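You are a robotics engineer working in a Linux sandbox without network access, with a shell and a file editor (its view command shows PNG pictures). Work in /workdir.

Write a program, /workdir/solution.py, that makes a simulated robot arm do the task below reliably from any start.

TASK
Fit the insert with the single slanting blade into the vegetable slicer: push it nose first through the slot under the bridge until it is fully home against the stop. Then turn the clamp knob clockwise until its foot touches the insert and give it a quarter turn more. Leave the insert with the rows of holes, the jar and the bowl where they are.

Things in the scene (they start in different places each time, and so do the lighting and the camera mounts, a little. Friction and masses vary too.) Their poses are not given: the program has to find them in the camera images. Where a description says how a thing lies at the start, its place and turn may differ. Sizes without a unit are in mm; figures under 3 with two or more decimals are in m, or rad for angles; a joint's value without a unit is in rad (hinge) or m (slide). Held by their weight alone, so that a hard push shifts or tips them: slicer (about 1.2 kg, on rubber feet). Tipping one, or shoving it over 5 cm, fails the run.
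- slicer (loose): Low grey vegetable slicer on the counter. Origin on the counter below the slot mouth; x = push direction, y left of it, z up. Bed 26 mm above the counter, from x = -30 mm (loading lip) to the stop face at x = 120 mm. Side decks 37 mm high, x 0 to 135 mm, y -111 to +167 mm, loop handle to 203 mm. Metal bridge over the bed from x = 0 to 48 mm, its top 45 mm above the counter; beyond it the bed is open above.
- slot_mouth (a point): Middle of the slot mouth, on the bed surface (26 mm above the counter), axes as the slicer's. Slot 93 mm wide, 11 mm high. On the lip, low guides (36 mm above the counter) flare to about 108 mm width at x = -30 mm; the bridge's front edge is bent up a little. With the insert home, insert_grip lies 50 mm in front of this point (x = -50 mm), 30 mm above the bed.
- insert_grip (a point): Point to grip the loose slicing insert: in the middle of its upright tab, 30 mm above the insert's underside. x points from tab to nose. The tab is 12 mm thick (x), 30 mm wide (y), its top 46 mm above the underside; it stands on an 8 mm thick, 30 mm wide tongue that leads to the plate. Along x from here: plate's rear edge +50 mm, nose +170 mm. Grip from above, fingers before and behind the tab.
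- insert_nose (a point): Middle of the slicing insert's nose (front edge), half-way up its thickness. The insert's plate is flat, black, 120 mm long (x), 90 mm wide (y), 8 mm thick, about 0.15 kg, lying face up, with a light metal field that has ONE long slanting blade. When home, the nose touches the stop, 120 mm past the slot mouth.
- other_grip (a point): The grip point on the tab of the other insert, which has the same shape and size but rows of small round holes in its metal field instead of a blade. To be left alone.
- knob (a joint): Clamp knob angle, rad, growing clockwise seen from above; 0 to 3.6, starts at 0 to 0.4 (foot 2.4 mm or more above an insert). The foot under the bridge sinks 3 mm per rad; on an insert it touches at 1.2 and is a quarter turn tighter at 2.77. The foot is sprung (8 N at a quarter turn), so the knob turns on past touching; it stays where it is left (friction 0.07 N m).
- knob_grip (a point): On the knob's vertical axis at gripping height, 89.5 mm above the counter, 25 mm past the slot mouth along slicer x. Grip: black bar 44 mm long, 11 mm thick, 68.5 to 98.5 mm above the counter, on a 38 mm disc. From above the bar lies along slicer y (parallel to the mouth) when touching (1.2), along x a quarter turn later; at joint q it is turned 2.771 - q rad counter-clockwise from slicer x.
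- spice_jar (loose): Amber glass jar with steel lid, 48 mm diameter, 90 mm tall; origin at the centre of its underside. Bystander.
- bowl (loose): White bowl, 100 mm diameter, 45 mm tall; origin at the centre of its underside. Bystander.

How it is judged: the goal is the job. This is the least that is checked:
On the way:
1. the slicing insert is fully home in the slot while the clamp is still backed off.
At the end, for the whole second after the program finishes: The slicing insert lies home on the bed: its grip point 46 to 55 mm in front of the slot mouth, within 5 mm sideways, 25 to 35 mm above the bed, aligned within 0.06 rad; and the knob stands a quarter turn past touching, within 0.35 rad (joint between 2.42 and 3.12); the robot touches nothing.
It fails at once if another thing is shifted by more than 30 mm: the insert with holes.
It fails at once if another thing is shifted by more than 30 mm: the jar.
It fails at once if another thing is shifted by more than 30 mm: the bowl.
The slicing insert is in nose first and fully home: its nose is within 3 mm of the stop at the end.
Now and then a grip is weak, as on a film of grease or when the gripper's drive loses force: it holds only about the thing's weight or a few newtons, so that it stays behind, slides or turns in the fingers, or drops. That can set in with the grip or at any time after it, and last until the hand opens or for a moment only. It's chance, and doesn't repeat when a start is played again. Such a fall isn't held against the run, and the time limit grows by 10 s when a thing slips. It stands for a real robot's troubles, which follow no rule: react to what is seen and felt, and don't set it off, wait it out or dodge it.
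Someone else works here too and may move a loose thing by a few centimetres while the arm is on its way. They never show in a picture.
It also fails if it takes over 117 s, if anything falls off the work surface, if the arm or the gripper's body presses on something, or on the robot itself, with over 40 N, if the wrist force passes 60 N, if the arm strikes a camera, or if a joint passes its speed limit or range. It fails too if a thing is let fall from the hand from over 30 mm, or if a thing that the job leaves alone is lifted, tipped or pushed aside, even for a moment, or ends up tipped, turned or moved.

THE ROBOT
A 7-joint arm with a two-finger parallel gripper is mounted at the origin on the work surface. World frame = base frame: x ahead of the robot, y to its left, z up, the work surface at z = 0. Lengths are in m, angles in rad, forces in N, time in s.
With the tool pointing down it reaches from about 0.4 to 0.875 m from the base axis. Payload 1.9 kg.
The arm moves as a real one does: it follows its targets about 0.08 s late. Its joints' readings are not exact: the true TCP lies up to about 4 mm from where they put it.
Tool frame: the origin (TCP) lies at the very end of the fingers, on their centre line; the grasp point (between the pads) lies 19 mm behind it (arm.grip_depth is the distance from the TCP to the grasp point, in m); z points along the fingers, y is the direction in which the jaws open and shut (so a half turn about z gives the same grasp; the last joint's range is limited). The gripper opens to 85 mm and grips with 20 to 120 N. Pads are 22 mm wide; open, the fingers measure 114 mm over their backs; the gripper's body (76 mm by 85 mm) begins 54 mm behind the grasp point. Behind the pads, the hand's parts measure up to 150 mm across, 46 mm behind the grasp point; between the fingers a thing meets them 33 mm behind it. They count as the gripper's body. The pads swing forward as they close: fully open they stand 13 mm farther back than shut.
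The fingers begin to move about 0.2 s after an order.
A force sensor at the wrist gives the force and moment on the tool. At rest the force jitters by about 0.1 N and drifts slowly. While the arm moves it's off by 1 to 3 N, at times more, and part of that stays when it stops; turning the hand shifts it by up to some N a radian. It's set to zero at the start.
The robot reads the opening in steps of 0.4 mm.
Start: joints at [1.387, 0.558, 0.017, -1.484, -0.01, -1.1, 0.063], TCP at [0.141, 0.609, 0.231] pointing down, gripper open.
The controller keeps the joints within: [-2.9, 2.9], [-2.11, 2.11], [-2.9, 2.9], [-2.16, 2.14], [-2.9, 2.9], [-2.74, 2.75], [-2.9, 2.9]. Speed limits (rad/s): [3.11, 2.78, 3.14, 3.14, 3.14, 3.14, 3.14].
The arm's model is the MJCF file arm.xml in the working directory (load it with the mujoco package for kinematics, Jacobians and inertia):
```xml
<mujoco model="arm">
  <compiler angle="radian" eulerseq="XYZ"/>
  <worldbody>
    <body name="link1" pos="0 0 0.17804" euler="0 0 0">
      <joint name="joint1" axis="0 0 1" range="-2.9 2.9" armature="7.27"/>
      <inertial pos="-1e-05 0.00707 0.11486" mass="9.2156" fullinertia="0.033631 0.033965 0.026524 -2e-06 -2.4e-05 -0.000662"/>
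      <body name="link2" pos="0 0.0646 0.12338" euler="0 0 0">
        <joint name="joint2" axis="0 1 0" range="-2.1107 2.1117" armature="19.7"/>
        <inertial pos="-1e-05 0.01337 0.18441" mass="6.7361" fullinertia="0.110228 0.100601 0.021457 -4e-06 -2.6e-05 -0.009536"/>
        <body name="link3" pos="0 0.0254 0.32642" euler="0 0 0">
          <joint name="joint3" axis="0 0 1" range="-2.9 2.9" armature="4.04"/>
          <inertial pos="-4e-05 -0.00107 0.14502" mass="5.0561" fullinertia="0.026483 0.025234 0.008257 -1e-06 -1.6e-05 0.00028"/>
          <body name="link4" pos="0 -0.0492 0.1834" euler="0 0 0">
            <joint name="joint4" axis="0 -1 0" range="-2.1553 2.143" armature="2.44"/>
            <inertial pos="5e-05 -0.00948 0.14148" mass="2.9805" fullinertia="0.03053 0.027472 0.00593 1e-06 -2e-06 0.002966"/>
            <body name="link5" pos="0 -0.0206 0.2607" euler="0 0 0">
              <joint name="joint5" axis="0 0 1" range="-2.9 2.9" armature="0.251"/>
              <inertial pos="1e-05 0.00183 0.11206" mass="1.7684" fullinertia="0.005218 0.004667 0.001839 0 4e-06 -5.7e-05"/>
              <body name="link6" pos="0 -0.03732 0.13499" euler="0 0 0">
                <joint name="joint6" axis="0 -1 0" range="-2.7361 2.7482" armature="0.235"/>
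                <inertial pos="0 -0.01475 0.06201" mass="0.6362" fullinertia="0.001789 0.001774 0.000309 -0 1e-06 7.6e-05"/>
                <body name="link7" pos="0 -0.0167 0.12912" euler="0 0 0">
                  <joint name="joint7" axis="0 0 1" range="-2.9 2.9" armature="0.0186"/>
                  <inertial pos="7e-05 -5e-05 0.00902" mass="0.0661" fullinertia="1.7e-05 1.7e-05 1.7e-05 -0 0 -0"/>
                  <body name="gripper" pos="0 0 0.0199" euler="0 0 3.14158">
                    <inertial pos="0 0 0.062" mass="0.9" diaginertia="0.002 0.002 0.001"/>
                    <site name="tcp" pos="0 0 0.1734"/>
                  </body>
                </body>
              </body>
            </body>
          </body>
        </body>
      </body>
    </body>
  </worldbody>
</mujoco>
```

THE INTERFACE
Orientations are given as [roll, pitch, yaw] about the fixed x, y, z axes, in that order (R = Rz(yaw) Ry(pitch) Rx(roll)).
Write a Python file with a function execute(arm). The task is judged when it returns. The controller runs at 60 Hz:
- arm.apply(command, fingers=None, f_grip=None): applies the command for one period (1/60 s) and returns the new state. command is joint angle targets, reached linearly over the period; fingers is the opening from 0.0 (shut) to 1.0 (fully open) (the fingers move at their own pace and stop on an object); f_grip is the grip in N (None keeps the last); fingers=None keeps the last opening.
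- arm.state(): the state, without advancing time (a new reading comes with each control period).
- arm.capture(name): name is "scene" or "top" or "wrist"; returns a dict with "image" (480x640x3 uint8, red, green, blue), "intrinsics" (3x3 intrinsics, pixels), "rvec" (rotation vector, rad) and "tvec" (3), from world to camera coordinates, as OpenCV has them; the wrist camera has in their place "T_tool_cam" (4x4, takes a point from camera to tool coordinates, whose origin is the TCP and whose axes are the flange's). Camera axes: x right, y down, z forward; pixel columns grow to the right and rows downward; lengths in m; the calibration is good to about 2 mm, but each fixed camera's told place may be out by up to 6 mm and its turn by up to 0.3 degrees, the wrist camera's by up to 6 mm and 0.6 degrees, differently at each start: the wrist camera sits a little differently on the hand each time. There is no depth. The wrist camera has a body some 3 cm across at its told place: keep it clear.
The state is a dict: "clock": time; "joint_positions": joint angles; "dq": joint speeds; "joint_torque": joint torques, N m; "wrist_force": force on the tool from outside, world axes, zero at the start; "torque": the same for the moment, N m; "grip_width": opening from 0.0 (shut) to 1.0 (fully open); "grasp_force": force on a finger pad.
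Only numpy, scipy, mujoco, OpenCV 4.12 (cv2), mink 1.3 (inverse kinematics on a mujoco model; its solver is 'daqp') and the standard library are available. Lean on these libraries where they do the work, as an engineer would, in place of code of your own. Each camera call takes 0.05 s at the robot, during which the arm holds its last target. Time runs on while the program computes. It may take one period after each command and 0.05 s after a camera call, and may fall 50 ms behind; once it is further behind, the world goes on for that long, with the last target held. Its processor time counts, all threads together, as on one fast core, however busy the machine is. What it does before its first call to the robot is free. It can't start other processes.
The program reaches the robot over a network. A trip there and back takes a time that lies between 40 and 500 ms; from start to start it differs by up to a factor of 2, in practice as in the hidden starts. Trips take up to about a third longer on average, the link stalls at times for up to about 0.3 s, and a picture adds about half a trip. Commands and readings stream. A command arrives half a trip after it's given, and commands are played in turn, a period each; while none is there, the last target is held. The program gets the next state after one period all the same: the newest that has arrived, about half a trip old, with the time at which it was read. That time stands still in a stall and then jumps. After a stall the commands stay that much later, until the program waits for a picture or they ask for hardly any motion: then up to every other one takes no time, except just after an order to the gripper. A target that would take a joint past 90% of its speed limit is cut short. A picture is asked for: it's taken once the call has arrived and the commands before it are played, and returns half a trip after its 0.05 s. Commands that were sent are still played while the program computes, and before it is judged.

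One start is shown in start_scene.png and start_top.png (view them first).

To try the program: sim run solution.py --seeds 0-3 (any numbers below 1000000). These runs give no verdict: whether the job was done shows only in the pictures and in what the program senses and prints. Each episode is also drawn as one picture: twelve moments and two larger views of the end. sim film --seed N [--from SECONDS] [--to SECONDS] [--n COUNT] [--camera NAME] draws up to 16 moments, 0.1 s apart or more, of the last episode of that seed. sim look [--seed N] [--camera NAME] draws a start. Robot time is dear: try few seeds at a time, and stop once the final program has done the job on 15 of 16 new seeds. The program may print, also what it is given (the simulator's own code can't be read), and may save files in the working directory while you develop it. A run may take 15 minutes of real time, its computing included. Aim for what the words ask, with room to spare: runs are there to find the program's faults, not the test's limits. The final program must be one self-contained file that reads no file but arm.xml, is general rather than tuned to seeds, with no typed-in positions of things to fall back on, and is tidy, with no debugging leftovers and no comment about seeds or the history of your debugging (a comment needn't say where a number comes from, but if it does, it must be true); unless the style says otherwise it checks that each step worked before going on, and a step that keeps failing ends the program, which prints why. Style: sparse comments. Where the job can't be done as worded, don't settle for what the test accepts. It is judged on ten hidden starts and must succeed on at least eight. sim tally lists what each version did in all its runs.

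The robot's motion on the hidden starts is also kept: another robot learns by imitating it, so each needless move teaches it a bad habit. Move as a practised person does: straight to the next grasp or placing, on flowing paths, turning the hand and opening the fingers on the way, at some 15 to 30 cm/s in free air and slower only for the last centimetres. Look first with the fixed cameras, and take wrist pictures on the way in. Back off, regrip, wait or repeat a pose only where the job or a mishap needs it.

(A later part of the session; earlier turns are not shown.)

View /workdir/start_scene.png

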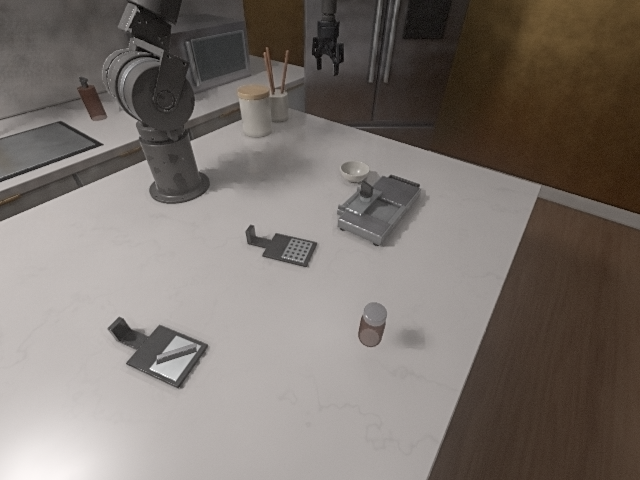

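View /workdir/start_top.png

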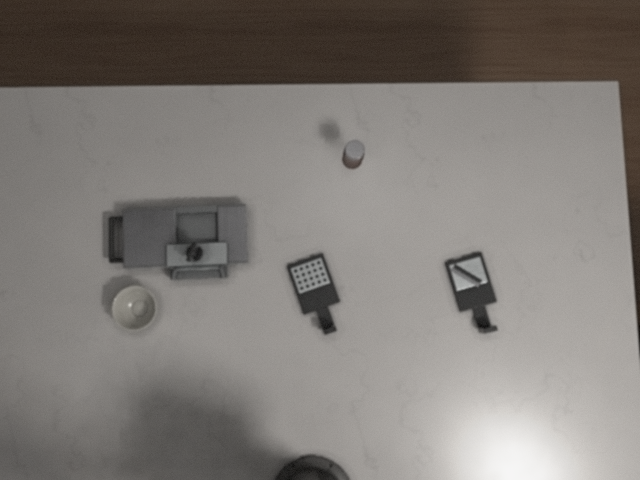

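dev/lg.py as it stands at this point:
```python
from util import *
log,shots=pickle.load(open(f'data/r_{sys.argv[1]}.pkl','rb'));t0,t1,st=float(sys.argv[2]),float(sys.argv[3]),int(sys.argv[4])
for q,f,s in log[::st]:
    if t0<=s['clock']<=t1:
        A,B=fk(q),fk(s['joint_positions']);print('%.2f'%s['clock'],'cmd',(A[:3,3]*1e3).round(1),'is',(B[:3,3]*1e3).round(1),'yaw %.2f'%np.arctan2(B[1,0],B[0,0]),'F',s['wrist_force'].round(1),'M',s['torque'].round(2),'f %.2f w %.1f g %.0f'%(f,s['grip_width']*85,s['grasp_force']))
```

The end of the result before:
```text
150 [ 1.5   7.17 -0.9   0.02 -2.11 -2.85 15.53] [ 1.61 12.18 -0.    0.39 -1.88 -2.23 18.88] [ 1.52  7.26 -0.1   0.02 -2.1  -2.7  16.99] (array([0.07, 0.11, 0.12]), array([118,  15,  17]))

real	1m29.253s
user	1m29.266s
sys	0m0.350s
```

```bash
cd /workdir; sim run dev/run.py --seeds 1-4
```

```text
seed 1: ran (24.21 s, 0.67 s of it while the program computed)
  peaks (forces smoothed over 0.04 s; joint_speed as a share of its limit): {'wrist_N': 12.26, 'joint_speed': 0.46}
  printed:
    calib 0.9896907216494846 0.35415
    survey [615.8 119.8   0.    0.   -0.  424. ] 0.8627906976744186 [ 500.6 -284.1   -0.     0.     0.   117.6] 0.9302408527513207
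    insert [ 508.1 -293.9   -2.5    0.4   -0.   133.2] 0.8603988603988604 0.9464202817710177 moved [  6.28 -10.64  -2.45   0.35  -0.04  15.51]
    closed 0.011112704918032786 7.7667 [   0.     0.1   17.6 3141.6    0.  1570.8]
    carry height 0.075 lean 0.0
    slicer [615.4 119.4  -0.    0.    0.  424.8] 0.8465116279069768 10.675
    in hand [ 1.52 -2.9   1.26 -0.54  0.62 -0.99] 0.7071428571428572
    top [ -2.93   7.79  -0.    -0.     0.   -11.81] 0.9898477157360406
    pushed 120.73477338852486 2.240122598949184 -0.005254389482595816 14.8083
       knob 0.10000000000000125 [ -0.35  -0.27   0.     0.    -0.   -22.07] 0.8379888268156425
    inspect [623.7 114.6  -2.6  -0.2   1.1 441.2] 0.8258258258258259 insert [-0.32  0.19  0.    0.   -0.   -0.61] 0.9411764705882353 knob 0.12206841762706938
       knob 2.7710000000000012 [-0.66  0.33  0.   -0.   -0.   33.95] 0.8100558659217877
    inspect [624.  114.7  -1.3   0.9  -0.7 438.6] 0.8238341968911918 insert [-0.41  0.12  0.    0.    0.    0.94] 0.9635036496350365 knob 2.7370525543551247
    done: the insert is home and clamped
    log 680990
seed 2: ran (22.94 s, 1.02 s of it while the program computed)
  peaks (forces smoothed over 0.04 s; joint_speed as a share of its limit): {'wrist_N': 20.18, 'joint_speed': 0.48}; upsets: ['slice_insert was moved 19 mm at 5.1 s']
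  printed:
    calib 0.9948453608247423 0.295825
    survey [605.6 168.7  -0.   -0.    0.   -5.6] 0.8298368298368298 [ 471.7 -228.4    0.    -0.     0.  -469.5] 0.925151258006079
    insert [ 482.8 -239.9   -1.6    0.2    0.2 -435.1] 0.8050847457627118 0.9277665454126528 moved [15.08 -5.26 -1.64  0.22  0.25 34.39]
    closed 0.011112704918032786 7.4667 [   0.    -0.1   17.6 3141.6    0.  1570.8]
    carry height 0.075 lean 0.0
    slicer [605.3 168.3  -0.   -0.    0.   -4.4] 0.8251748251748252 10.4583
    in hand [ 2.13 -1.95  0.99  1.16  6.08 -3.32] 0.7218045112781954
    top [  5.76  -1.6   -0.     0.     0.   -10.97] 0.9215686274509803
    pushed 118.91365199826264 2.0409369923225835 -0.14128403264033784 13.9583
       knob 0.20000000000000134 [ 0.09  0.17 -0.   -0.    0.    7.8 ] 0.8700564971751412
    inspect [600.8 170.9  -3.9  -0.7   3.3   4.7] 0.8838526912181303 insert [-0.12 -0.46  0.   -0.   -0.    1.69] 0.7878787878787878 knob 0.19219655130420074
       knob 2.7710000000000012 [-1.08 -0.53  0.    0.   -0.   11.77] 0.8983050847457628
    inspect [602.2 172.2  -1.5   1.4  -0.9   7. ] 0.826530612244898 insert [-0.51 -1.09  0.    0.   -0.    1.39] 0.8722627737226277 knob 2.759226907499023
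    done: the insert is home and clamped
    log ad7b37
seed 3: ran (27.71 s, 1.4 s of it while the program computed)
  peaks (forces smoothed over 0.04 s; joint_speed as a share of its limit): {'wrist_N': 12.83, 'joint_speed': 0.47}; upsets: ['slice_insert was moved 25 mm at 4.8 s']
  printed:
    calib 0.9896907216494846 0.364575
    survey [665.2 125.7  -0.   -0.    0.  231.7] 0.727906976744186 [ 488.7 -247.7   -0.     0.     0.  -416.9] 0.9369576003852331
    insert [ 476.7 -222.8   -3.5    0.2    1.  -394.4] 0.9044943820224719 0.9420400268376279 moved [-21.06  17.91  -3.5    0.17   1.02  22.47]
    closed 0.011112704918032786 7.75 [   0.    -0.2   17.3 3141.6    0.  1570.8]
    carry height 0.075 lean 0.0
    slicer [664.3 125.4  -0.   -0.    0.  230.5] 0.7023255813953488 10.525
    in hand [  2.28  -1.8   -1.08   0.48 -11.42  -2.9 ] 0.8492063492063492
    top [ -1.91  -3.11  -0.     0.     0.   -25.93] 0.9873417721518988
    pushed 126.09146825397643 1.2342687990329428 0.665520465813216 16.2083
       knob 0.4000000000000015 [ 0.35  0.09 -0.   -0.    0.   19.44] 0.906832298136646
    inspect [695.8 138.3  -3.6  -0.4   1.7 255.7] 0.7953667953667953 insert [ 3.92 -0.38 -0.   -0.    0.    4.76] 0.47305389221556887 knob 0.38055625618260686
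    fitting the insert: the insert is not home
    again [(array([ 884.7,  -49.8,    0. ,    0. ,    0. , 1430.5]), np.float32(0.22132947), np.float64(0.18011076958961983)), (array([779.2, -64.3,   0. ,   0. ,   0. ,  -9.5]), np.float32(0.21028651), np.float64(0.15245177155767292)), (array([ 888.7,  222.2,    0. ,    0. ,    0. , 1430.5]), np.float32(0.20959741), np.float64(0.5795346876358012))]
    insert [635.5 116.4   1.6   0.1  -0.3 263.8] 0.41853932584269665 0.28755471943269045 moved [13.96 -2.16  5.12  0.14 -0.34 33.34]
    tilted [652.4 135.   14.2 -24.  193.6 238.5] 0.3314917127071823
    fitting the insert: the insert with the blade is not below the hand
    again [(array([ 884.7,   -1.8,    0. ,    0. ,    0. , 1430.5]), np.float32(0.22938932), np.float64(0.11653597824839386)), (array([779.2, 335.7,   0. ,   0. ,   0. ,  -9.5]), np.float32(0.22228576), np.float64(0.01709685450345865)), (array([687.4,  80.8,   0. ,   0. ,   0. ,  70.5]), np.float32(0.21844175), np.float64(0.45695997011028505))]
    insert [633.  116.9   5.8   0.2  -1.6 260.5] 0.42134831460674155 0.2172166625593901 moved [11.66 -1.09  9.34  0.18 -1.62 30.01]
    tilted [ 625.1  118.6    3.8   30.5 -129.7  260. ] 0.4061624649859944
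    fitting the insert: the insert with the blade is not below the hand
    again [(array([ 884.7,   -1.8,    0. ,    0. ,    0. , 1430.5]), np.float32(0.2285572), np.float64(-0.047747032730857154)), (array([779.2, 335.7,   0. ,   0. ,   0. ,  -9.5]), np.float32(0.21976846), np.float64(-0.013442253782010914)), (array([687.4,  80.8,   0. ,   0. ,   0. ,  70.5]), np.float32(0.21687901), np.float64(0.46140688307024064))]
    insert [633.3 116.9   5.4   0.1  -1.4 260.8] 0.42134831460674155 0.21907966907442436 moved [11.94 -1.19  8.86  0.17 -1.45 30.33]
    tilted [ 626.5  130.7    1.  -224.3  -87.2  156.2] 0.4350282485875706
    fitting the insert: the insert with the blade is not below the hand
    stopped: fitting the insert kept failing
    log 72cfea
seed 4: ran (23.03 s, 0.64 s of it while the program computed)
  peaks (forces smoothed over 0.04 s; joint_speed as a share of its limit): {'wrist_N': 15.93, 'joint_speed': 0.48}
  printed:
    calib 0.979381443298969 0.30835
    survey [578.1 183.7  -0.   -0.    0.   -6.2] 0.7757009345794392 [ 489.1 -195.2   -0.    -0.     0.  -175.7] 0.9082641235181622
    insert [ 496.5 -200.4   -1.4    0.2   -0.1 -121.5] 0.8323863636363636 0.9304273948431622 moved [ 8.15 -3.82 -1.42  0.23 -0.12 54.18]
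    closed 0.011112704918032786 7.0833 [  -0.    -0.4   17.6 3141.6    0.  1570.8]
    carry height 0.11900000000000001 lean 0.006290468768008622
    slicer [577.9 183.6  -0.   -0.    0.   -5. ] 0.7593457943925234 10.3667
    in hand [ 1.6  -1.5  -0.16 -0.31  5.98 -1.35] 0.7971014492753623
    top [ -4.01  -2.13  -0.     0.     0.   -24.04] 0.8616600790513834
    pushed 119.55312979879669 2.428885227645678 0.3479326144015704 14.1667
       knob 0.4000000000000015 [ 0.36  0.55 -0.   -0.    0.   20.06] 0.8448275862068966
    inspect [584.6 187.8  -3.4   1.    1.7  17.6] 0.8187702265372169 insert [-1.6  -1.13 -0.    0.   -0.    1.91] 0.7473684210526316 knob 0.3799430170984239
       knob 2.7710000000000012 [-1.26 -0.21  0.    0.   -0.    8.48] 0.7966101694915254
    inspect [587.8 189.5  -2.1   2.6   0.9   7. ] 0.7964376590330788 insert [-1.01 -1.31 -0.    0.   -0.    7.47] 0.7934782608695652 knob 2.762516508605268
    done: the insert is home and clamped
    log 81be3f
seed 1 drawn, picture: /workdir/pics/film_15_1.png
seed 2 drawn, picture: /workdir/pics/film_15_2.png
seed 3 drawn, picture: /workdir/pics/film_15_3.png
seed 4 drawn, picture: /workdir/pics/film_15_4.png
4 run
```

```bash
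cd /workdir; python dev/lg.py 72cfea 10.4 17 6; python - <<'E'
import pickle,cv2,numpy as np
log,shots=pickle.load(open('data/r_72cfea.pkl','rb'))
ims=[s[1]['image'] for s in shots[2:]];cv2.imwrite('pics/m.png',np.vstack([np.hstack(ims[:3]),np.hstack(ims[3:6])])[:,:,::-1])
E
```

View /workdir/pics/m.png

```text
10.79 cmd [457.   76.6  65.3] is [456.   76.2  66. ] yaw 1.80 F [-0.6  0.2 -1.5] M [-0.03  0.13  0.  ] f 0.00 w 11.1 g 58
10.89 cmd [463.   79.   62.2] is [456.   76.2  66. ] yaw 1.80 F [-0.5  0.1 -1.5] M [-0.03  0.12  0.  ] f 0.00 w 11.1 g 58
10.99 cmd [471.2  82.2  58. ] is [456.   76.2  66. ] yaw 1.80 F [-0.5  0.1 -1.5] M [-0.03  0.11 -0.01] f 0.00 w 11.1 g 58
11.09 cmd [477.5  84.5  53.4] is [455.8  76.2  65.6] yaw 1.80 F [-0.5  0.1 -1.3] M [-0.03  0.09  0.  ] f 0.00 w 11.1 g 58
11.19 cmd [481.3  85.5  48.6] is [456.   76.2  62. ] yaw 1.81 F [-2.3  0.2 -1.7] M [-0.08  0.28  0.01] f 0.00 w 11.1 g 58
11.29 cmd [484.9  86.3  45. ] is [466.6  79.4  57.6] yaw 1.81 F [-0.6  0.1 -1.9] M [-0.01  0.05  0.01] f 0.00 w 11.1 g 58
11.39 cmd [489.2  87.3  44.3] is [475.   82.7  52.6] yaw 1.82 F [ 0.   0.3 -1.8] M [-0.02  0.06  0.01] f 0.00 w 11.1 g 58
11.49 cmd [493.6  88.4  44.3] is [478.6  84.2  47.9] yaw 1.82 F [-1.   0.1 -1.8] M [-0.02  0.11 -0.01] f 0.00 w 11.1 g 58
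11.59 cmd [498.   89.4  44.3] is [481.6  84.9  44.6] yaw 1.83 F [-1.  -0.1 -1.8] M [-0.05  0.14  0.01] f 0.00 w 11.1 g 58
11.68 cmd [502.3  90.4  44.3] is [486.7  86.2  43.7] yaw 1.83 F [-0.7  0.1 -1.8] M [-0.03  0.13  0.01] f 0.00 w 11.1 g 58
11.79 cmd [507.1  91.5  44.3] is [493.3  87.9  44.3] yaw 1.83 F [-1.1  0.2 -1.8] M [-0.04  0.1   0.  ] f 0.00 w 11.1 g 58
11.89 cmd [513.8  93.1  44.3] is [497.4  88.9  44.6] yaw 1.83 F [-0.9  0.  -2.7] M [-0.08  0.49 -0.03] f 0.00 w 11.1 g 58
11.99 cmd [521.5  94.9  44.3] is [500.8  89.8  44.4] yaw 1.83 F [-1.3  0.3 -4.5] M [-0.15  0.64  0.  ] f 0.00 w 11.1 g 58
12.08 cmd [529.3  96.7  44.3] is [505.3  90.9  44.3] yaw 1.83 F [-1.5 -0.1 -4.4] M [-0.14  0.66  0.  ] f 0.00 w 11.1 g 58
12.19 cmd [537.1  98.6  44.3] is [511.7  92.5  44.4] yaw 1.83 F [-1.7 -0.5 -4.5] M [-0.18  0.78 -0.01] f 0.00 w 11.1 g 58
12.29 cmd [544.9 100.4  44.3] is [519.4  94.4  44.4] yaw 1.83 F [-1.8  0.1 -4.2] M [-0.16  0.76 -0.  ] f 0.00 w 11.1 g 58
12.39 cmd [552.7 102.2  44.3] is [527.4  96.4  44.2] yaw 1.83 F [-1.4  0.5 -4.4] M [-0.16  0.69 -0.  ] f 0.00 w 11.1 g 59
12.49 cmd [560.5 104.1  44.3] is [535.2  98.3  44.2] yaw 1.83 F [-1.  -0.1 -5. ] M [-0.16  0.73 -0.  ] f 0.00 w 11.1 g 59
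12.58 cmd [568.3 105.9  44.3] is [542.2 100.1  44.2] yaw 1.83 F [-1.5  0.1 -6. ] M [-0.17  0.78  0.01] f 0.00 w 11.1 g 58
12.68 cmd [576.1 107.7  44.3] is [549.9 102.   44.2] yaw 1.83 F [-1.5  0.3 -5.8] M [-0.19  0.84  0.  ] f 0.00 w 11.1 g 58
12.78 cmd [583.9 109.5  44.3] is [557.7 103.9  44.2] yaw 1.83 F [-1.9 -0.1 -6.4] M [-0.19  0.89  0.  ] f 0.00 w 11.1 g 58
12.89 cmd [591.6 111.4  44.3] is [566.1 106.   44.2] yaw 1.83 F [-1.3 -0.3 -7.5] M [-0.2   0.93 -0.  ] f 0.00 w 11.1 g 58
12.98 cmd [599.4 113.2  44.3] is [573.2 107.8  44.2] yaw 1.83 F [-1.6 -0.  -7.6] M [-0.21  0.95 -0.02] f 0.00 w 11.1 g 58
13.08 cmd [606.5 114.8  44.3] is [580.9 109.7  44.2] yaw 1.83 F [-2.2 -0.7 -7.7] M [-0.22  0.95 -0.01] f 0.00 w 11.1 g 58
13.18 cmd [610.6 115.8  44.3] is [588.8 112.4  44.1] yaw 1.83 F [-2.2 -0.1 -8.2] M [-0.22  0.91  0.  ] f 0.00 w 11.1 g 58
13.28 cmd [613.3 116.4  44.3] is [596.6 114.4  44.2] yaw 1.83 F [-2.5 -1.1 -7.7] M [-0.21  0.89  0.01] f 0.00 w 11.1 g 58
13.39 cmd [614.5 116.7  44.3] is [604.8 116.1  44.1] yaw 1.83 F [-1.5 -0.2 -7.7] M [-0.16  0.8   0.04] f 0.00 w 11.1 g 58
13.48 cmd [614.9 116.8  44.3] is [609.7 116.7  43.9] yaw 1.83 F [-1.1 -0.  -6.9] M [-0.15  0.72  0.02] f 0.00 w 11.1 g 59
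13.59 cmd [615.2 116.9  44.3] is [612.6 116.9  44. ] yaw 1.83 F [-2.  -0.3 -8.8] M [-0.18  0.89  0.01] f 0.00 w 11.1 g 58
13.69 cmd [615.6 117.   44.3] is [614.4 117.2  44.2] yaw 1.83 F [-1.7 -0.  -7.9] M [-0.15  0.79  0.03] f 0.00 w 11.1 g 58
13.79 cmd [616.  117.1  44.3] is [614.8 117.2  44.3] yaw 1.83 F [-2.  -0.1 -7.7] M [-0.16  0.85  0.03] f 0.00 w 11.1 g 58
13.88 cmd [616.3 117.2  44.3] is [615.1 117.3  44.5] yaw 1.83 F [-2.1 -0.3 -7.9] M [-0.21  0.87  0.01] f 0.00 w 11.1 g 58
13.98 cmd [616.7 117.2  44.3] is [615.5 117.4  44.5] yaw 1.83 F [-2.2 -0.2 -7.9] M [-0.19  0.86  0.01] f 0.00 w 11.1 g 58
14.08 cmd [617.  117.3  44.3] is [615.8 117.5  44.4] yaw 1.83 F [-2.3 -0.1 -7.9] M [-0.2   0.86  0.02] f 0.00 w 11.1 g 58
14.19 cmd [617.4 117.4  44.3] is [616.2 117.5  44.3] yaw 1.83 F [-2.  -0.1 -7.9] M [-0.19  0.86  0.03] f 0.00 w 11.1 g 58
14.29 cmd [617.7 117.5  44.3] is [616.6 117.6  44.3] yaw 1.83 F [-1.9 -0.  -8. ] M [-0.19  0.86  0.03] f 0.00 w 11.1 g 58
14.38 cmd [618.1 117.6  44.3] is [616.9 117.7  44.3] yaw 1.83 F [-2.  -0.1 -7.8] M [-0.2   0.85  0.02] f 0.00 w 11.1 g 58
14.49 cmd [618.4 117.6  44.3] is [617.3 117.8  44.3] yaw 1.83 F [-1.9 -0.  -7.9] M [-0.2   0.86  0.03] f 0.00 w 11.1 g 58
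14.59 cmd [618.8 117.7  44.3] is [617.6 117.9  44.3] yaw 1.83 F [-2.1 -0.1 -7.9] M [-0.19  0.85  0.01] f 0.00 w 11.1 g 58
14.68 cmd [619.1 117.8  44.3] is [617.9 118.   44.3] yaw 1.83 F [-2.2 -0.1 -8. ] M [-0.19  0.87  0.02] f 0.00 w 11.1 g 58
14.78 cmd [619.5 117.9  44.3] is [618.3 118.1  44.3] yaw 1.83 F [-2.2 -0.2 -8. ] M [-0.18  0.87  0.02] f 0.00 w 11.1 g 58
14.89 cmd [619.8 118.   44.3] is [618.7 118.2  44.3] yaw 1.83 F [-2.2 -0.1 -7.9] M [-0.19  0.85  0.03] f 0.00 w 11.1 g 58
14.98 cmd [620.2 118.1  44.3] is [619.  118.2  44.3] yaw 1.83 F [-2.1 -0.1 -8. ] M [-0.18  0.85  0.02] f 0.00 w 11.1 g 58
15.09 cmd [620.6 118.1  44.3] is [619.4 118.3  44.3] yaw 1.83 F [-2.2 -0.3 -8. ] M [-0.19  0.86  0.02] f 0.00 w 11.1 g 58
15.18 cmd [620.9 118.2  44.3] is [619.7 118.4  44.3] yaw 1.83 F [-2.1 -0.1 -7.8] M [-0.2   0.86  0.02] f 0.00 w 11.1 g 58
15.29 cmd [621.3 118.3  44.3] is [620.1 118.5  44.3] yaw 1.83 F [-2.2 -0.3 -7.8] M [-0.19  0.85  0.02] f 0.00 w 11.1 g 58
15.38 cmd [621.6 118.4  44.3] is [620.4 118.6  44.3] yaw 1.83 F [-1.9 -0.1 -7.8] M [-0.19  0.85  0.01] f 0.00 w 11.1 g 58
15.48 cmd [622.  118.5  44.3] is [620.8 118.7  44.3] yaw 1.83 F [-2.  -0.2 -7.9] M [-0.19  0.85  0.02] f 0.00 w 11.1 g 58
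15.59 cmd [622.3 118.6  44.3] is [621.2 118.8  44.3] yaw 1.83 F [-2.1 -0.3 -8. ] M [-0.19  0.87  0.01] f 0.00 w 11.1 g 58
15.69 cmd [622.5 118.6  44.3] is [621.5 118.8  44.3] yaw 1.83 F [-1.8 -0.2 -7.9] M [-0.19  0.85  0.03] f 0.00 w 11.1 g 58
15.79 cmd [622.5 118.6  44.3] is [621.9 118.9  44.3] yaw 1.83 F [-1.7 -0.2 -7.9] M [-0.19  0.84  0.02] f 0.00 w 11.1 g 58
15.88 cmd [622.5 118.6  44.3] is [622.2 119.   44.3] yaw 1.83 F [-1.8 -0.3 -7.9] M [-0.19  0.85  0.01] f 0.00 w 11.1 g 58
15.98 cmd [622.5 118.6  44.3] is [622.5 119.1  44.2] yaw 1.83 F [-1.7 -0.4 -7.8] M [-0.19  0.84  0.02] f 0.00 w 11.1 g 58
16.09 cmd [622.5 118.6  44.3] is [622.5 119.1  44.2] yaw 1.83 F [-1.8 -0.2 -7.9] M [-0.18  0.84  0.02] f 0.00 w 11.1 g 58
16.19 cmd [622.5 118.6  44.3] is [622.5 119.1  44.2] yaw 1.83 F [-1.8 -0.2 -7.8] M [-0.18  0.84  0.01] f 0.00 w 11.1 g 58
16.28 cmd [622.5 118.6  44.3] is [622.5 119.1  44.2] yaw 1.83 F [-1.7 -0.3 -7.8] M [-0.19  0.84  0.01] f 0.29 w 11.1 g 58
16.39 cmd [622.5 118.6  44.3] is [622.6 118.7  44.3] yaw 1.83 F [-0.5  0.8 -8.2] M [0.05 0.57 0.11] f 0.29 w 11.1 g 58
16.49 cmd [622.5 118.6  44.3] is [622.6 118.5  44.3] yaw 1.83 F [-0.4  1.1 -8.4] M [0.09 0.59 0.11] f 0.29 w 11.1 g 58
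16.58 cmd [622.5 118.6  44.3] is [622.6 118.5  44.3] yaw 1.83 F [-0.4  1.1 -8.4] M [0.1  0.59 0.11] f 0.29 w 11.1 g 58
16.69 cmd [622.5 118.6  44.3] is [622.8 118.4  44.5] yaw 1.83 F [-1.1 -0.3  0.2] M [-0.01  0.03  0.01] f 0.29 w 14.6 g 0
16.79 cmd [622.5 118.6  44.7] is [623.5 118.7  44.8] yaw 1.83 F [-0.6  0.2 -0.4] M [ 0.01 -0.    0.  ] f 0.29 w 24.9 g 0
16.89 cmd [622.5 118.6  49.2] is [623.5 118.6  44.8] yaw 1.83 F [-0.7  0.  -0.3] M [ 0.01 -0.    0.01] f 0.29 w 24.9 g 0
16.99 cmd [622.5 118.6  61.5] is [623.5 118.6  44.8] yaw 1.83 F [-0.6  0.1 -0.3] M [-0.01  0.01 -0.  ] f 0.29 w 24.9 g 0
```

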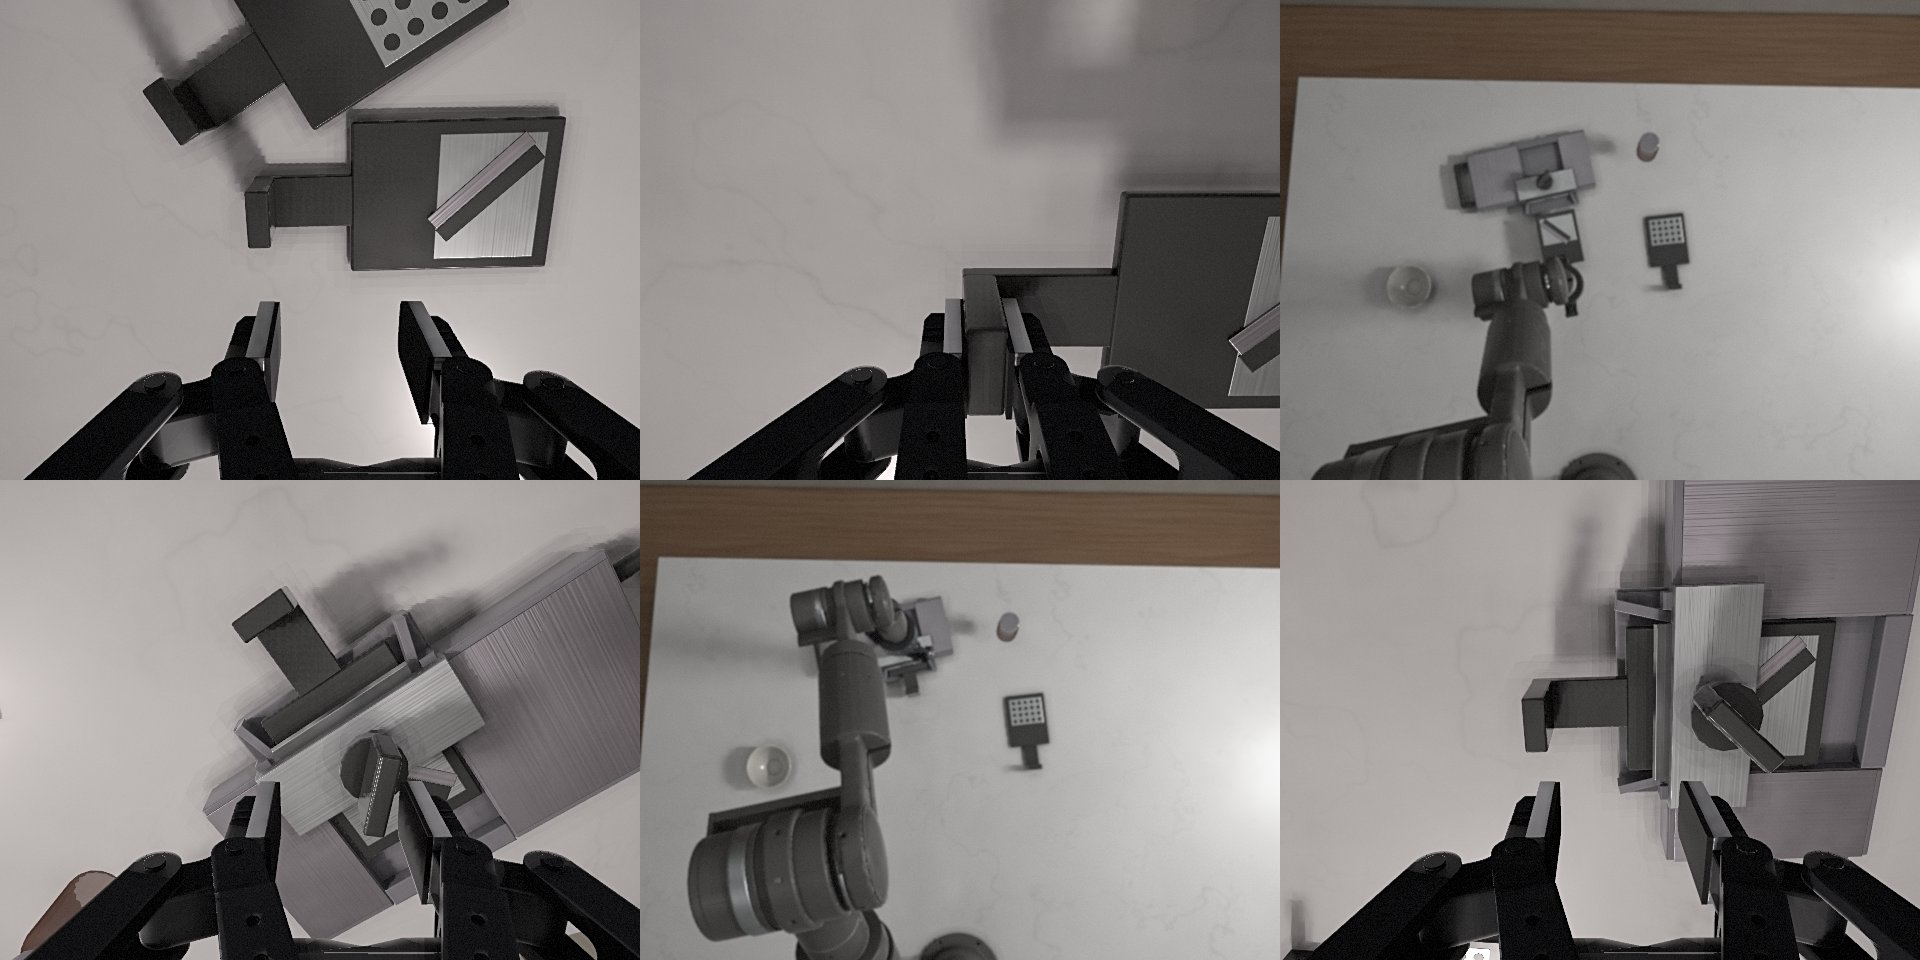

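```bash
cd /workdir; for h in 680990 ad7b37 81be3f; do echo $h; python dev/lg.py $h 10.6 15.2 11 | cut -c1-110; done
```

```text
680990
10.88 cmd [422.5  31.7  65.9] is [419.   31.3  67. ] yaw 1.99 F [ 1.5  1.9 -1.5] M [-0.05  0.09 -0.02] f 0.00 
11.07 cmd [437.8  33.1  58.7] is [419.   31.3  67. ] yaw 1.99 F [ 1.5  1.9 -1.4] M [-0.05  0.11 -0.03] f 0.00 
11.24 cmd [448.1  35.3  50.3] is [422.9  30.7  64.9] yaw 1.99 F [ 0.8  2.  -0.7] M [-0.08  0.14 -0.04] f 0.00 
11.43 cmd [454.6  38.3  44.7] is [437.5  34.3  56. ] yaw 2.00 F [ 1.6  1.9 -2.3] M [-0.04  0.09 -0.02] f 0.00 
11.61 cmd [462.1  41.7  44.6] is [447.7  36.1  49.4] yaw 2.00 F [ 1.   1.8 -1.5] M [-0.06  0.09 -0.04] f 0.00 
11.80 cmd [469.6  45.1  44.6] is [454.1  39.3  43.6] yaw 2.01 F [ 1.3  2.3 -1.7] M [-0.04  0.13 -0.02] f 0.00 
11.98 cmd [479.8  49.7  44.6] is [464.1  42.6  44.7] yaw 2.01 F [ 1.6  1.3 -1.4] M [-0.04  0.11 -0.03] f 0.00 
12.16 cmd [493.1  55.7  44.6] is [471.1  45.8  44.7] yaw 2.01 F [ 1.2  2.  -2.2] M [-0.07  0.22 -0.03] f 0.00 
12.35 cmd [506.5  61.7  44.6] is [482.9  49.6  44.8] yaw 2.00 F [ 1.1  2.1 -2.4] M [0.01 0.36 0.08] f 0.00 w 1
12.53 cmd [519.8  67.8  44.6] is [496.1  54.7  44.3] yaw 2.00 F [-1.   3.9 -1. ] M [0.4  0.52 0.33] f 0.00 w 1
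12.72 cmd [533.2  73.8  44.6] is [510.   62.2  44.5] yaw 2.00 F [ 0.7  1.2 -1.4] M [-0.09  0.24 -0.02] f 0.00 
12.90 cmd [546.6  79.9  44.6] is [523.1  69.1  44.5] yaw 2.01 F [ 2.2  2.1 -2.1] M [-0.09  0.23 -0.03] f 0.00 
13.08 cmd [559.9  85.9  44.6] is [536.4  75.4  44.5] yaw 2.01 F [ 0.8  2.5 -2.5] M [-0.08  0.24 -0.03] f 0.00 
13.27 cmd [569.7  90.3  44.6] is [549.6  81.5  44.5] yaw 2.01 F [ 1.7  2.5 -2.6] M [-0.08  0.25 -0.03] f 0.00 
13.45 cmd [573.5  92.1  44.6] is [562.8  87.5  44.5] yaw 2.01 F [ 0.9  1.3 -2.5] M [-0.07  0.23 -0.04] f 0.00 
13.63 cmd [574.2  92.4  44.6] is [571.1  91.2  44.3] yaw 2.01 F [ 1.4  1.8 -1.9] M [-0.04  0.12 -0.02] f 0.00 
13.82 cmd [574.8  92.6  44.6] is [573.6  92.4  44.5] yaw 2.01 F [ 1.2  1.7 -3.7] M [-0.09  0.29 -0.03] f 0.00 
14.00 cmd [575.4  92.9  44.6] is [574.   92.6  44.6] yaw 2.01 F [ 0.6  1.7 -4.7] M [-0.14  0.42 -0.03] f 0.00 
14.18 cmd [576.   93.2  44.6] is [574.9  92.6  44.6] yaw 2.01 F [ 0.9  1.6 -4.5] M [-0.12  0.44 -0.03] f 0.00 
14.37 cmd [576.6  93.5  44.6] is [575.5  92.9  44.6] yaw 2.01 F [ 0.4  1.6 -4.9] M [-0.14  0.44 -0.03] f 0.00 
14.54 cmd [577.2  93.7  44.6] is [576.1  93.2  44.6] yaw 2.01 F [ 0.4  1.7 -5. ] M [-0.14  0.46 -0.03] f 0.00 
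14.72 cmd [577.8  94.   44.6] is [576.4  93.4  44.6] yaw 2.01 F [-2.   1.  -2.8] M [-0.24  0.7  -0.02] f 0.00 
14.92 cmd [577.8  94.   44.6] is [577.1  93.6  44.6] yaw 2.01 F [-2.5  0.8 -2.8] M [-0.3   0.84 -0.02] f 0.29 
15.09 cmd [577.8  94.   44.6] is [577.8  93.9  44.6] yaw 2.01 F [-2.   0.5 -2.6] M [-0.32  0.73 -0.01] f 0.29 
ad7b37
10.74 cmd [395.9 170.   63.6] is [389.5 169.2  67.7] yaw 1.57 F [ 0.1  0.1 -2. ] M [ 0.01  0.17 -0.  ] f 0.00 
10.93 cmd [407.4 170.5  52.9] is [390.5 169.2  67.4] yaw 1.56 F [-0.5 -0.3 -1.1] M [-0.03  0.23 -0.02] f 0.00 
11.11 cmd [414.3 170.5  45.3] is [400.8 170.8  58.2] yaw 1.57 F [-0.8  0.6 -1.5] M [0.01 0.14 0.  ] f 0.00 w 1
11.29 cmd [422.4 170.5  44.6] is [409.2 170.1  48.1] yaw 1.57 F [-0.2  0.4 -1.7] M [-0.01  0.15  0.01] f 0.00 
11.47 cmd [430.6 170.5  44.6] is [417.8 170.5  44. ] yaw 1.58 F [-0.1  0.2 -1.6] M [-0.01  0.16  0.  ] f 0.00 
11.66 cmd [440.2 170.4  44.6] is [427.6 170.7  44. ] yaw 1.58 F [ 0.   0.4 -2. ] M [-0.    0.17 -0.  ] f 0.00 
11.84 cmd [454.6 170.3  44.6] is [435.6 170.5  44.3] yaw 1.58 F [ 0.1 -0.3 -1.9] M [-0.01  0.19 -0.01] f 0.00 
12.03 cmd [469.3 170.3  44.6] is [448.2 170.6  45.8] yaw 1.57 F [-0.6 -0.2 -4.2] M [-0.04  0.62 -0.02] f 0.00 
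12.21 cmd [483.9 170.2  44.6] is [463.1 170.9  44.7] yaw 1.58 F [ 0.7 -0.3 -1.9] M [-0.01  0.17  0.01] f 0.00 
12.39 cmd [498.6 170.2  44.6] is [477.4 170.8  44.6] yaw 1.58 F [ 0.   0.3 -1.7] M [0.   0.16 0.  ] f 0.00 w 1
12.57 cmd [513.3 170.1  44.6] is [492.  170.6  44.6] yaw 1.58 F [ 0.4  0.1 -2.3] M [-0.    0.17  0.01] f 0.00 
12.76 cmd [527.9 170.   44.6] is [506.7 170.5  44.5] yaw 1.58 F [ 0.4  0.  -1.4] M [0.01 0.17 0.  ] f 0.00 w 1
12.94 cmd [540.8 170.   44.6] is [521.3 170.4  44.5] yaw 1.58 F [-0.   0.2 -1.6] M [-0.    0.16  0.  ] f 0.00 
13.12 cmd [546.4 169.9  44.6] is [535.8 170.4  44.5] yaw 1.58 F [ 0.4  0.3 -1.4] M [-0.    0.15  0.  ] f 0.00 
13.31 cmd [547.9 169.9  44.6] is [544.4 170.2  44.2] yaw 1.58 F [ 0.1  0.6 -2. ] M [-0.    0.15 -0.  ] f 0.00 
13.49 cmd [548.7 169.9  44.6] is [547.6 170.4  44.6] yaw 1.58 F [ 0.   0.1 -1.9] M [ 0.    0.16 -0.01] f 0.00 
13.68 cmd [549.6 169.9  44.6] is [548.3 170.5  44.8] yaw 1.58 F [ 0.1  0.1 -1.9] M [0.   0.17 0.01] f 0.00 w 1
13.86 cmd [550.4 169.9  44.6] is [548.5 170.3  44.5] yaw 1.58 F [-3.   0.5 -1.4] M [ 0.08  0.68 -0.04] f 0.00 
14.04 cmd [550.6 169.9  44.6] is [549.2 170.2  44.4] yaw 1.58 F [-4.4  0.1 -1.5] M [-0.02  0.95 -0.04] f 0.29 
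14.22 cmd [550.6 169.9  44.6] is [550.1 170.2  44.4] yaw 1.58 F [-4.1  0.  -1.8] M [-0.05  1.01  0.  ] f 0.29 
14.41 cmd [550.6 169.9  44.6] is [550.8 170.4  44.6] yaw 1.58 F [0.7 0.2 0.1] M [ 0.02 -0.03  0.01] f 0.29 w 1
14.59 cmd [550.6 169.9  50.9] is [551.3 170.6  44.9] yaw 1.58 F [ 0.1  0.2 -0. ] M [-0.01  0.   -0.  ] f 0.29 
14.78 cmd [550.6 169.9  79.1] is [551.2 170.6  44.9] yaw 1.58 F [0.6 0.5 0.2] M [ 0.02 -0.04  0.01] f 0.29 w 2
14.96 cmd [553.4 169.9 108.8] is [548.8 169.6  59.8] yaw 1.58 F [-1.1 -0.5 -0.6] M [ 0. -0. -0.] f 0.49 w 24.9
15.14 cmd [570.8 169.5 121.3] is [551.5 169.7  95.9] yaw 1.59 F [-0.1  0.3  0.9] M [-0.01  0.02  0.  ] f 0.49 
81be3f
10.73 cmd [374.8 185.4  62.8] is [362.5 184.3  69.4] yaw 1.56 F [ 0.5 -0.8 -1.8] M [-0.02  0.11  0.  ] f 0.00 
10.92 cmd [388.7 186.3  53.9] is [367.8 184.3  67.6] yaw 1.56 F [-0.2 -0.6 -1.5] M [-0.04  0.16 -0.  ] f 0.00 
11.10 cmd [395.7 186.3  45.8] is [381.8 186.6  57.9] yaw 1.58 F [ 0.3  0.1 -1.9] M [-0.02  0.12  0.  ] f 0.00 
11.28 cmd [403.7 186.3  44.6] is [392.8 187.1  51. ] yaw 1.59 F [ 0.3 -0.7 -1.3] M [-0.02  0.12  0.  ] f 0.00 
11.47 cmd [412.  186.2  44.6] is [399.4 186.4  44.4] yaw 1.59 F [ 0.8 -0.3 -1.6] M [0.   0.11 0.  ] f 0.00 w 1
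11.64 cmd [421.  186.2  44.6] is [406.4 185.7  41.9] yaw 1.59 F [-0.5 -0.7  3.2] M [ 0.19 -0.42  0.03] f 0.00 
11.83 cmd [435.1 186.1  44.6] is [415.7 186.   42. ] yaw 1.59 F [-0.8 -0.7  2.5] M [ 0.12 -0.26  0.02] f 0.00 
12.02 cmd [449.8 186.   44.6] is [428.5 186.8  44.3] yaw 1.59 F [-0.  -1.  -1.1] M [-0.01  0.14 -0.  ] f 0.00 
12.20 cmd [464.5 186.   44.6] is [443.6 186.3  45.8] yaw 1.59 F [-0.2 -0.3 -4.3] M [-0.02  0.63 -0.  ] f 0.00 
12.38 cmd [479.1 185.9  44.6] is [458.5 186.3  44.9] yaw 1.59 F [ 0.5 -1.2 -0.8] M [-0.01  0.14  0.  ] f 0.00 
12.57 cmd [493.8 185.8  44.6] is [472.9 186.   44.7] yaw 1.59 F [ 0.1 -0.3 -1.7] M [0.03 0.15 0.02] f 0.00 w 1
12.75 cmd [508.5 185.7  44.6] is [487.4 186.   44.6] yaw 1.59 F [-0.7  0.5 -1.4] M [0.15 0.18 0.06] f 0.00 w 1
12.93 cmd [522.1 185.7  44.6] is [501.9 186.1  44.6] yaw 1.59 F [-0.4  0.9 -1.4] M [0.35 0.22 0.12] f 0.00 w 1
13.11 cmd [528.3 185.6  44.6] is [515.9 186.1  44.6] yaw 1.59 F [-0.1  2.7 -2. ] M [0.55 0.26 0.17] f 0.00 w 1
13.30 cmd [530.  185.6  44.6] is [526.1 185.8  44.2] yaw 1.59 F [-0.2  2.5 -1.4] M [0.52 0.25 0.11] f 0.00 w 1
13.48 cmd [530.8 185.6  44.6] is [529.7 185.9  44.6] yaw 1.59 F [-0.2  1.8 -1.7] M [0.42 0.23 0.09] f 0.00 w 1
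13.67 cmd [531.6 185.6  44.6] is [530.4 185.9  44.7] yaw 1.59 F [-0.2  1.5 -1.6] M [0.34 0.23 0.07] f 0.00 w 1
13.85 cmd [532.4 185.6  44.6] is [531.2 185.9  44.7] yaw 1.59 F [-0.   1.4 -1.6] M [0.37 0.22 0.07] f 0.00 w 1
14.03 cmd [533.1 185.6  44.6] is [531.5 185.8  44.5] yaw 1.59 F [-2.2  1.3 -1. ] M [0.29 0.56 0.05] f 0.00 w 1
14.22 cmd [533.4 185.6  44.6] is [532.2 185.6  44.4] yaw 1.59 F [-2.6  0.2 -1.5] M [0.12 0.71 0.01] f 0.29 w 1
14.40 cmd [533.4 185.6  44.6] is [533.1 185.6  44.4] yaw 1.59 F [-2.3 -0.1 -1.9] M [ 0.09  0.74 -0.04] f 0.29 
14.58 cmd [533.4 185.6  44.6] is [533.3 185.7  44.5] yaw 1.59 F [ 0.8 -0.4  0.4] M [-0.01 -0.04  0.01] f 0.29 
14.76 cmd [533.4 185.6  48.2] is [533.9 185.9  44.7] yaw 1.59 F [ 0.4 -0.4  0.1] M [-0.01 -0.02 -0.01] f 0.29 
14.95 cmd [533.4 185.6  73.1] is [533.9 186.   44.8] yaw 1.59 F [ 0.4 -0.4  0.1] M [-0.02 -0.01  0.01] f 0.29 
15.12 cmd [534.7 185.6 104.4] is [531.4 184.6  53.1] yaw 1.59 F [ 0.8  0.1 -1.6] M [-0.03 -0.01  0.01] f 0.49
```

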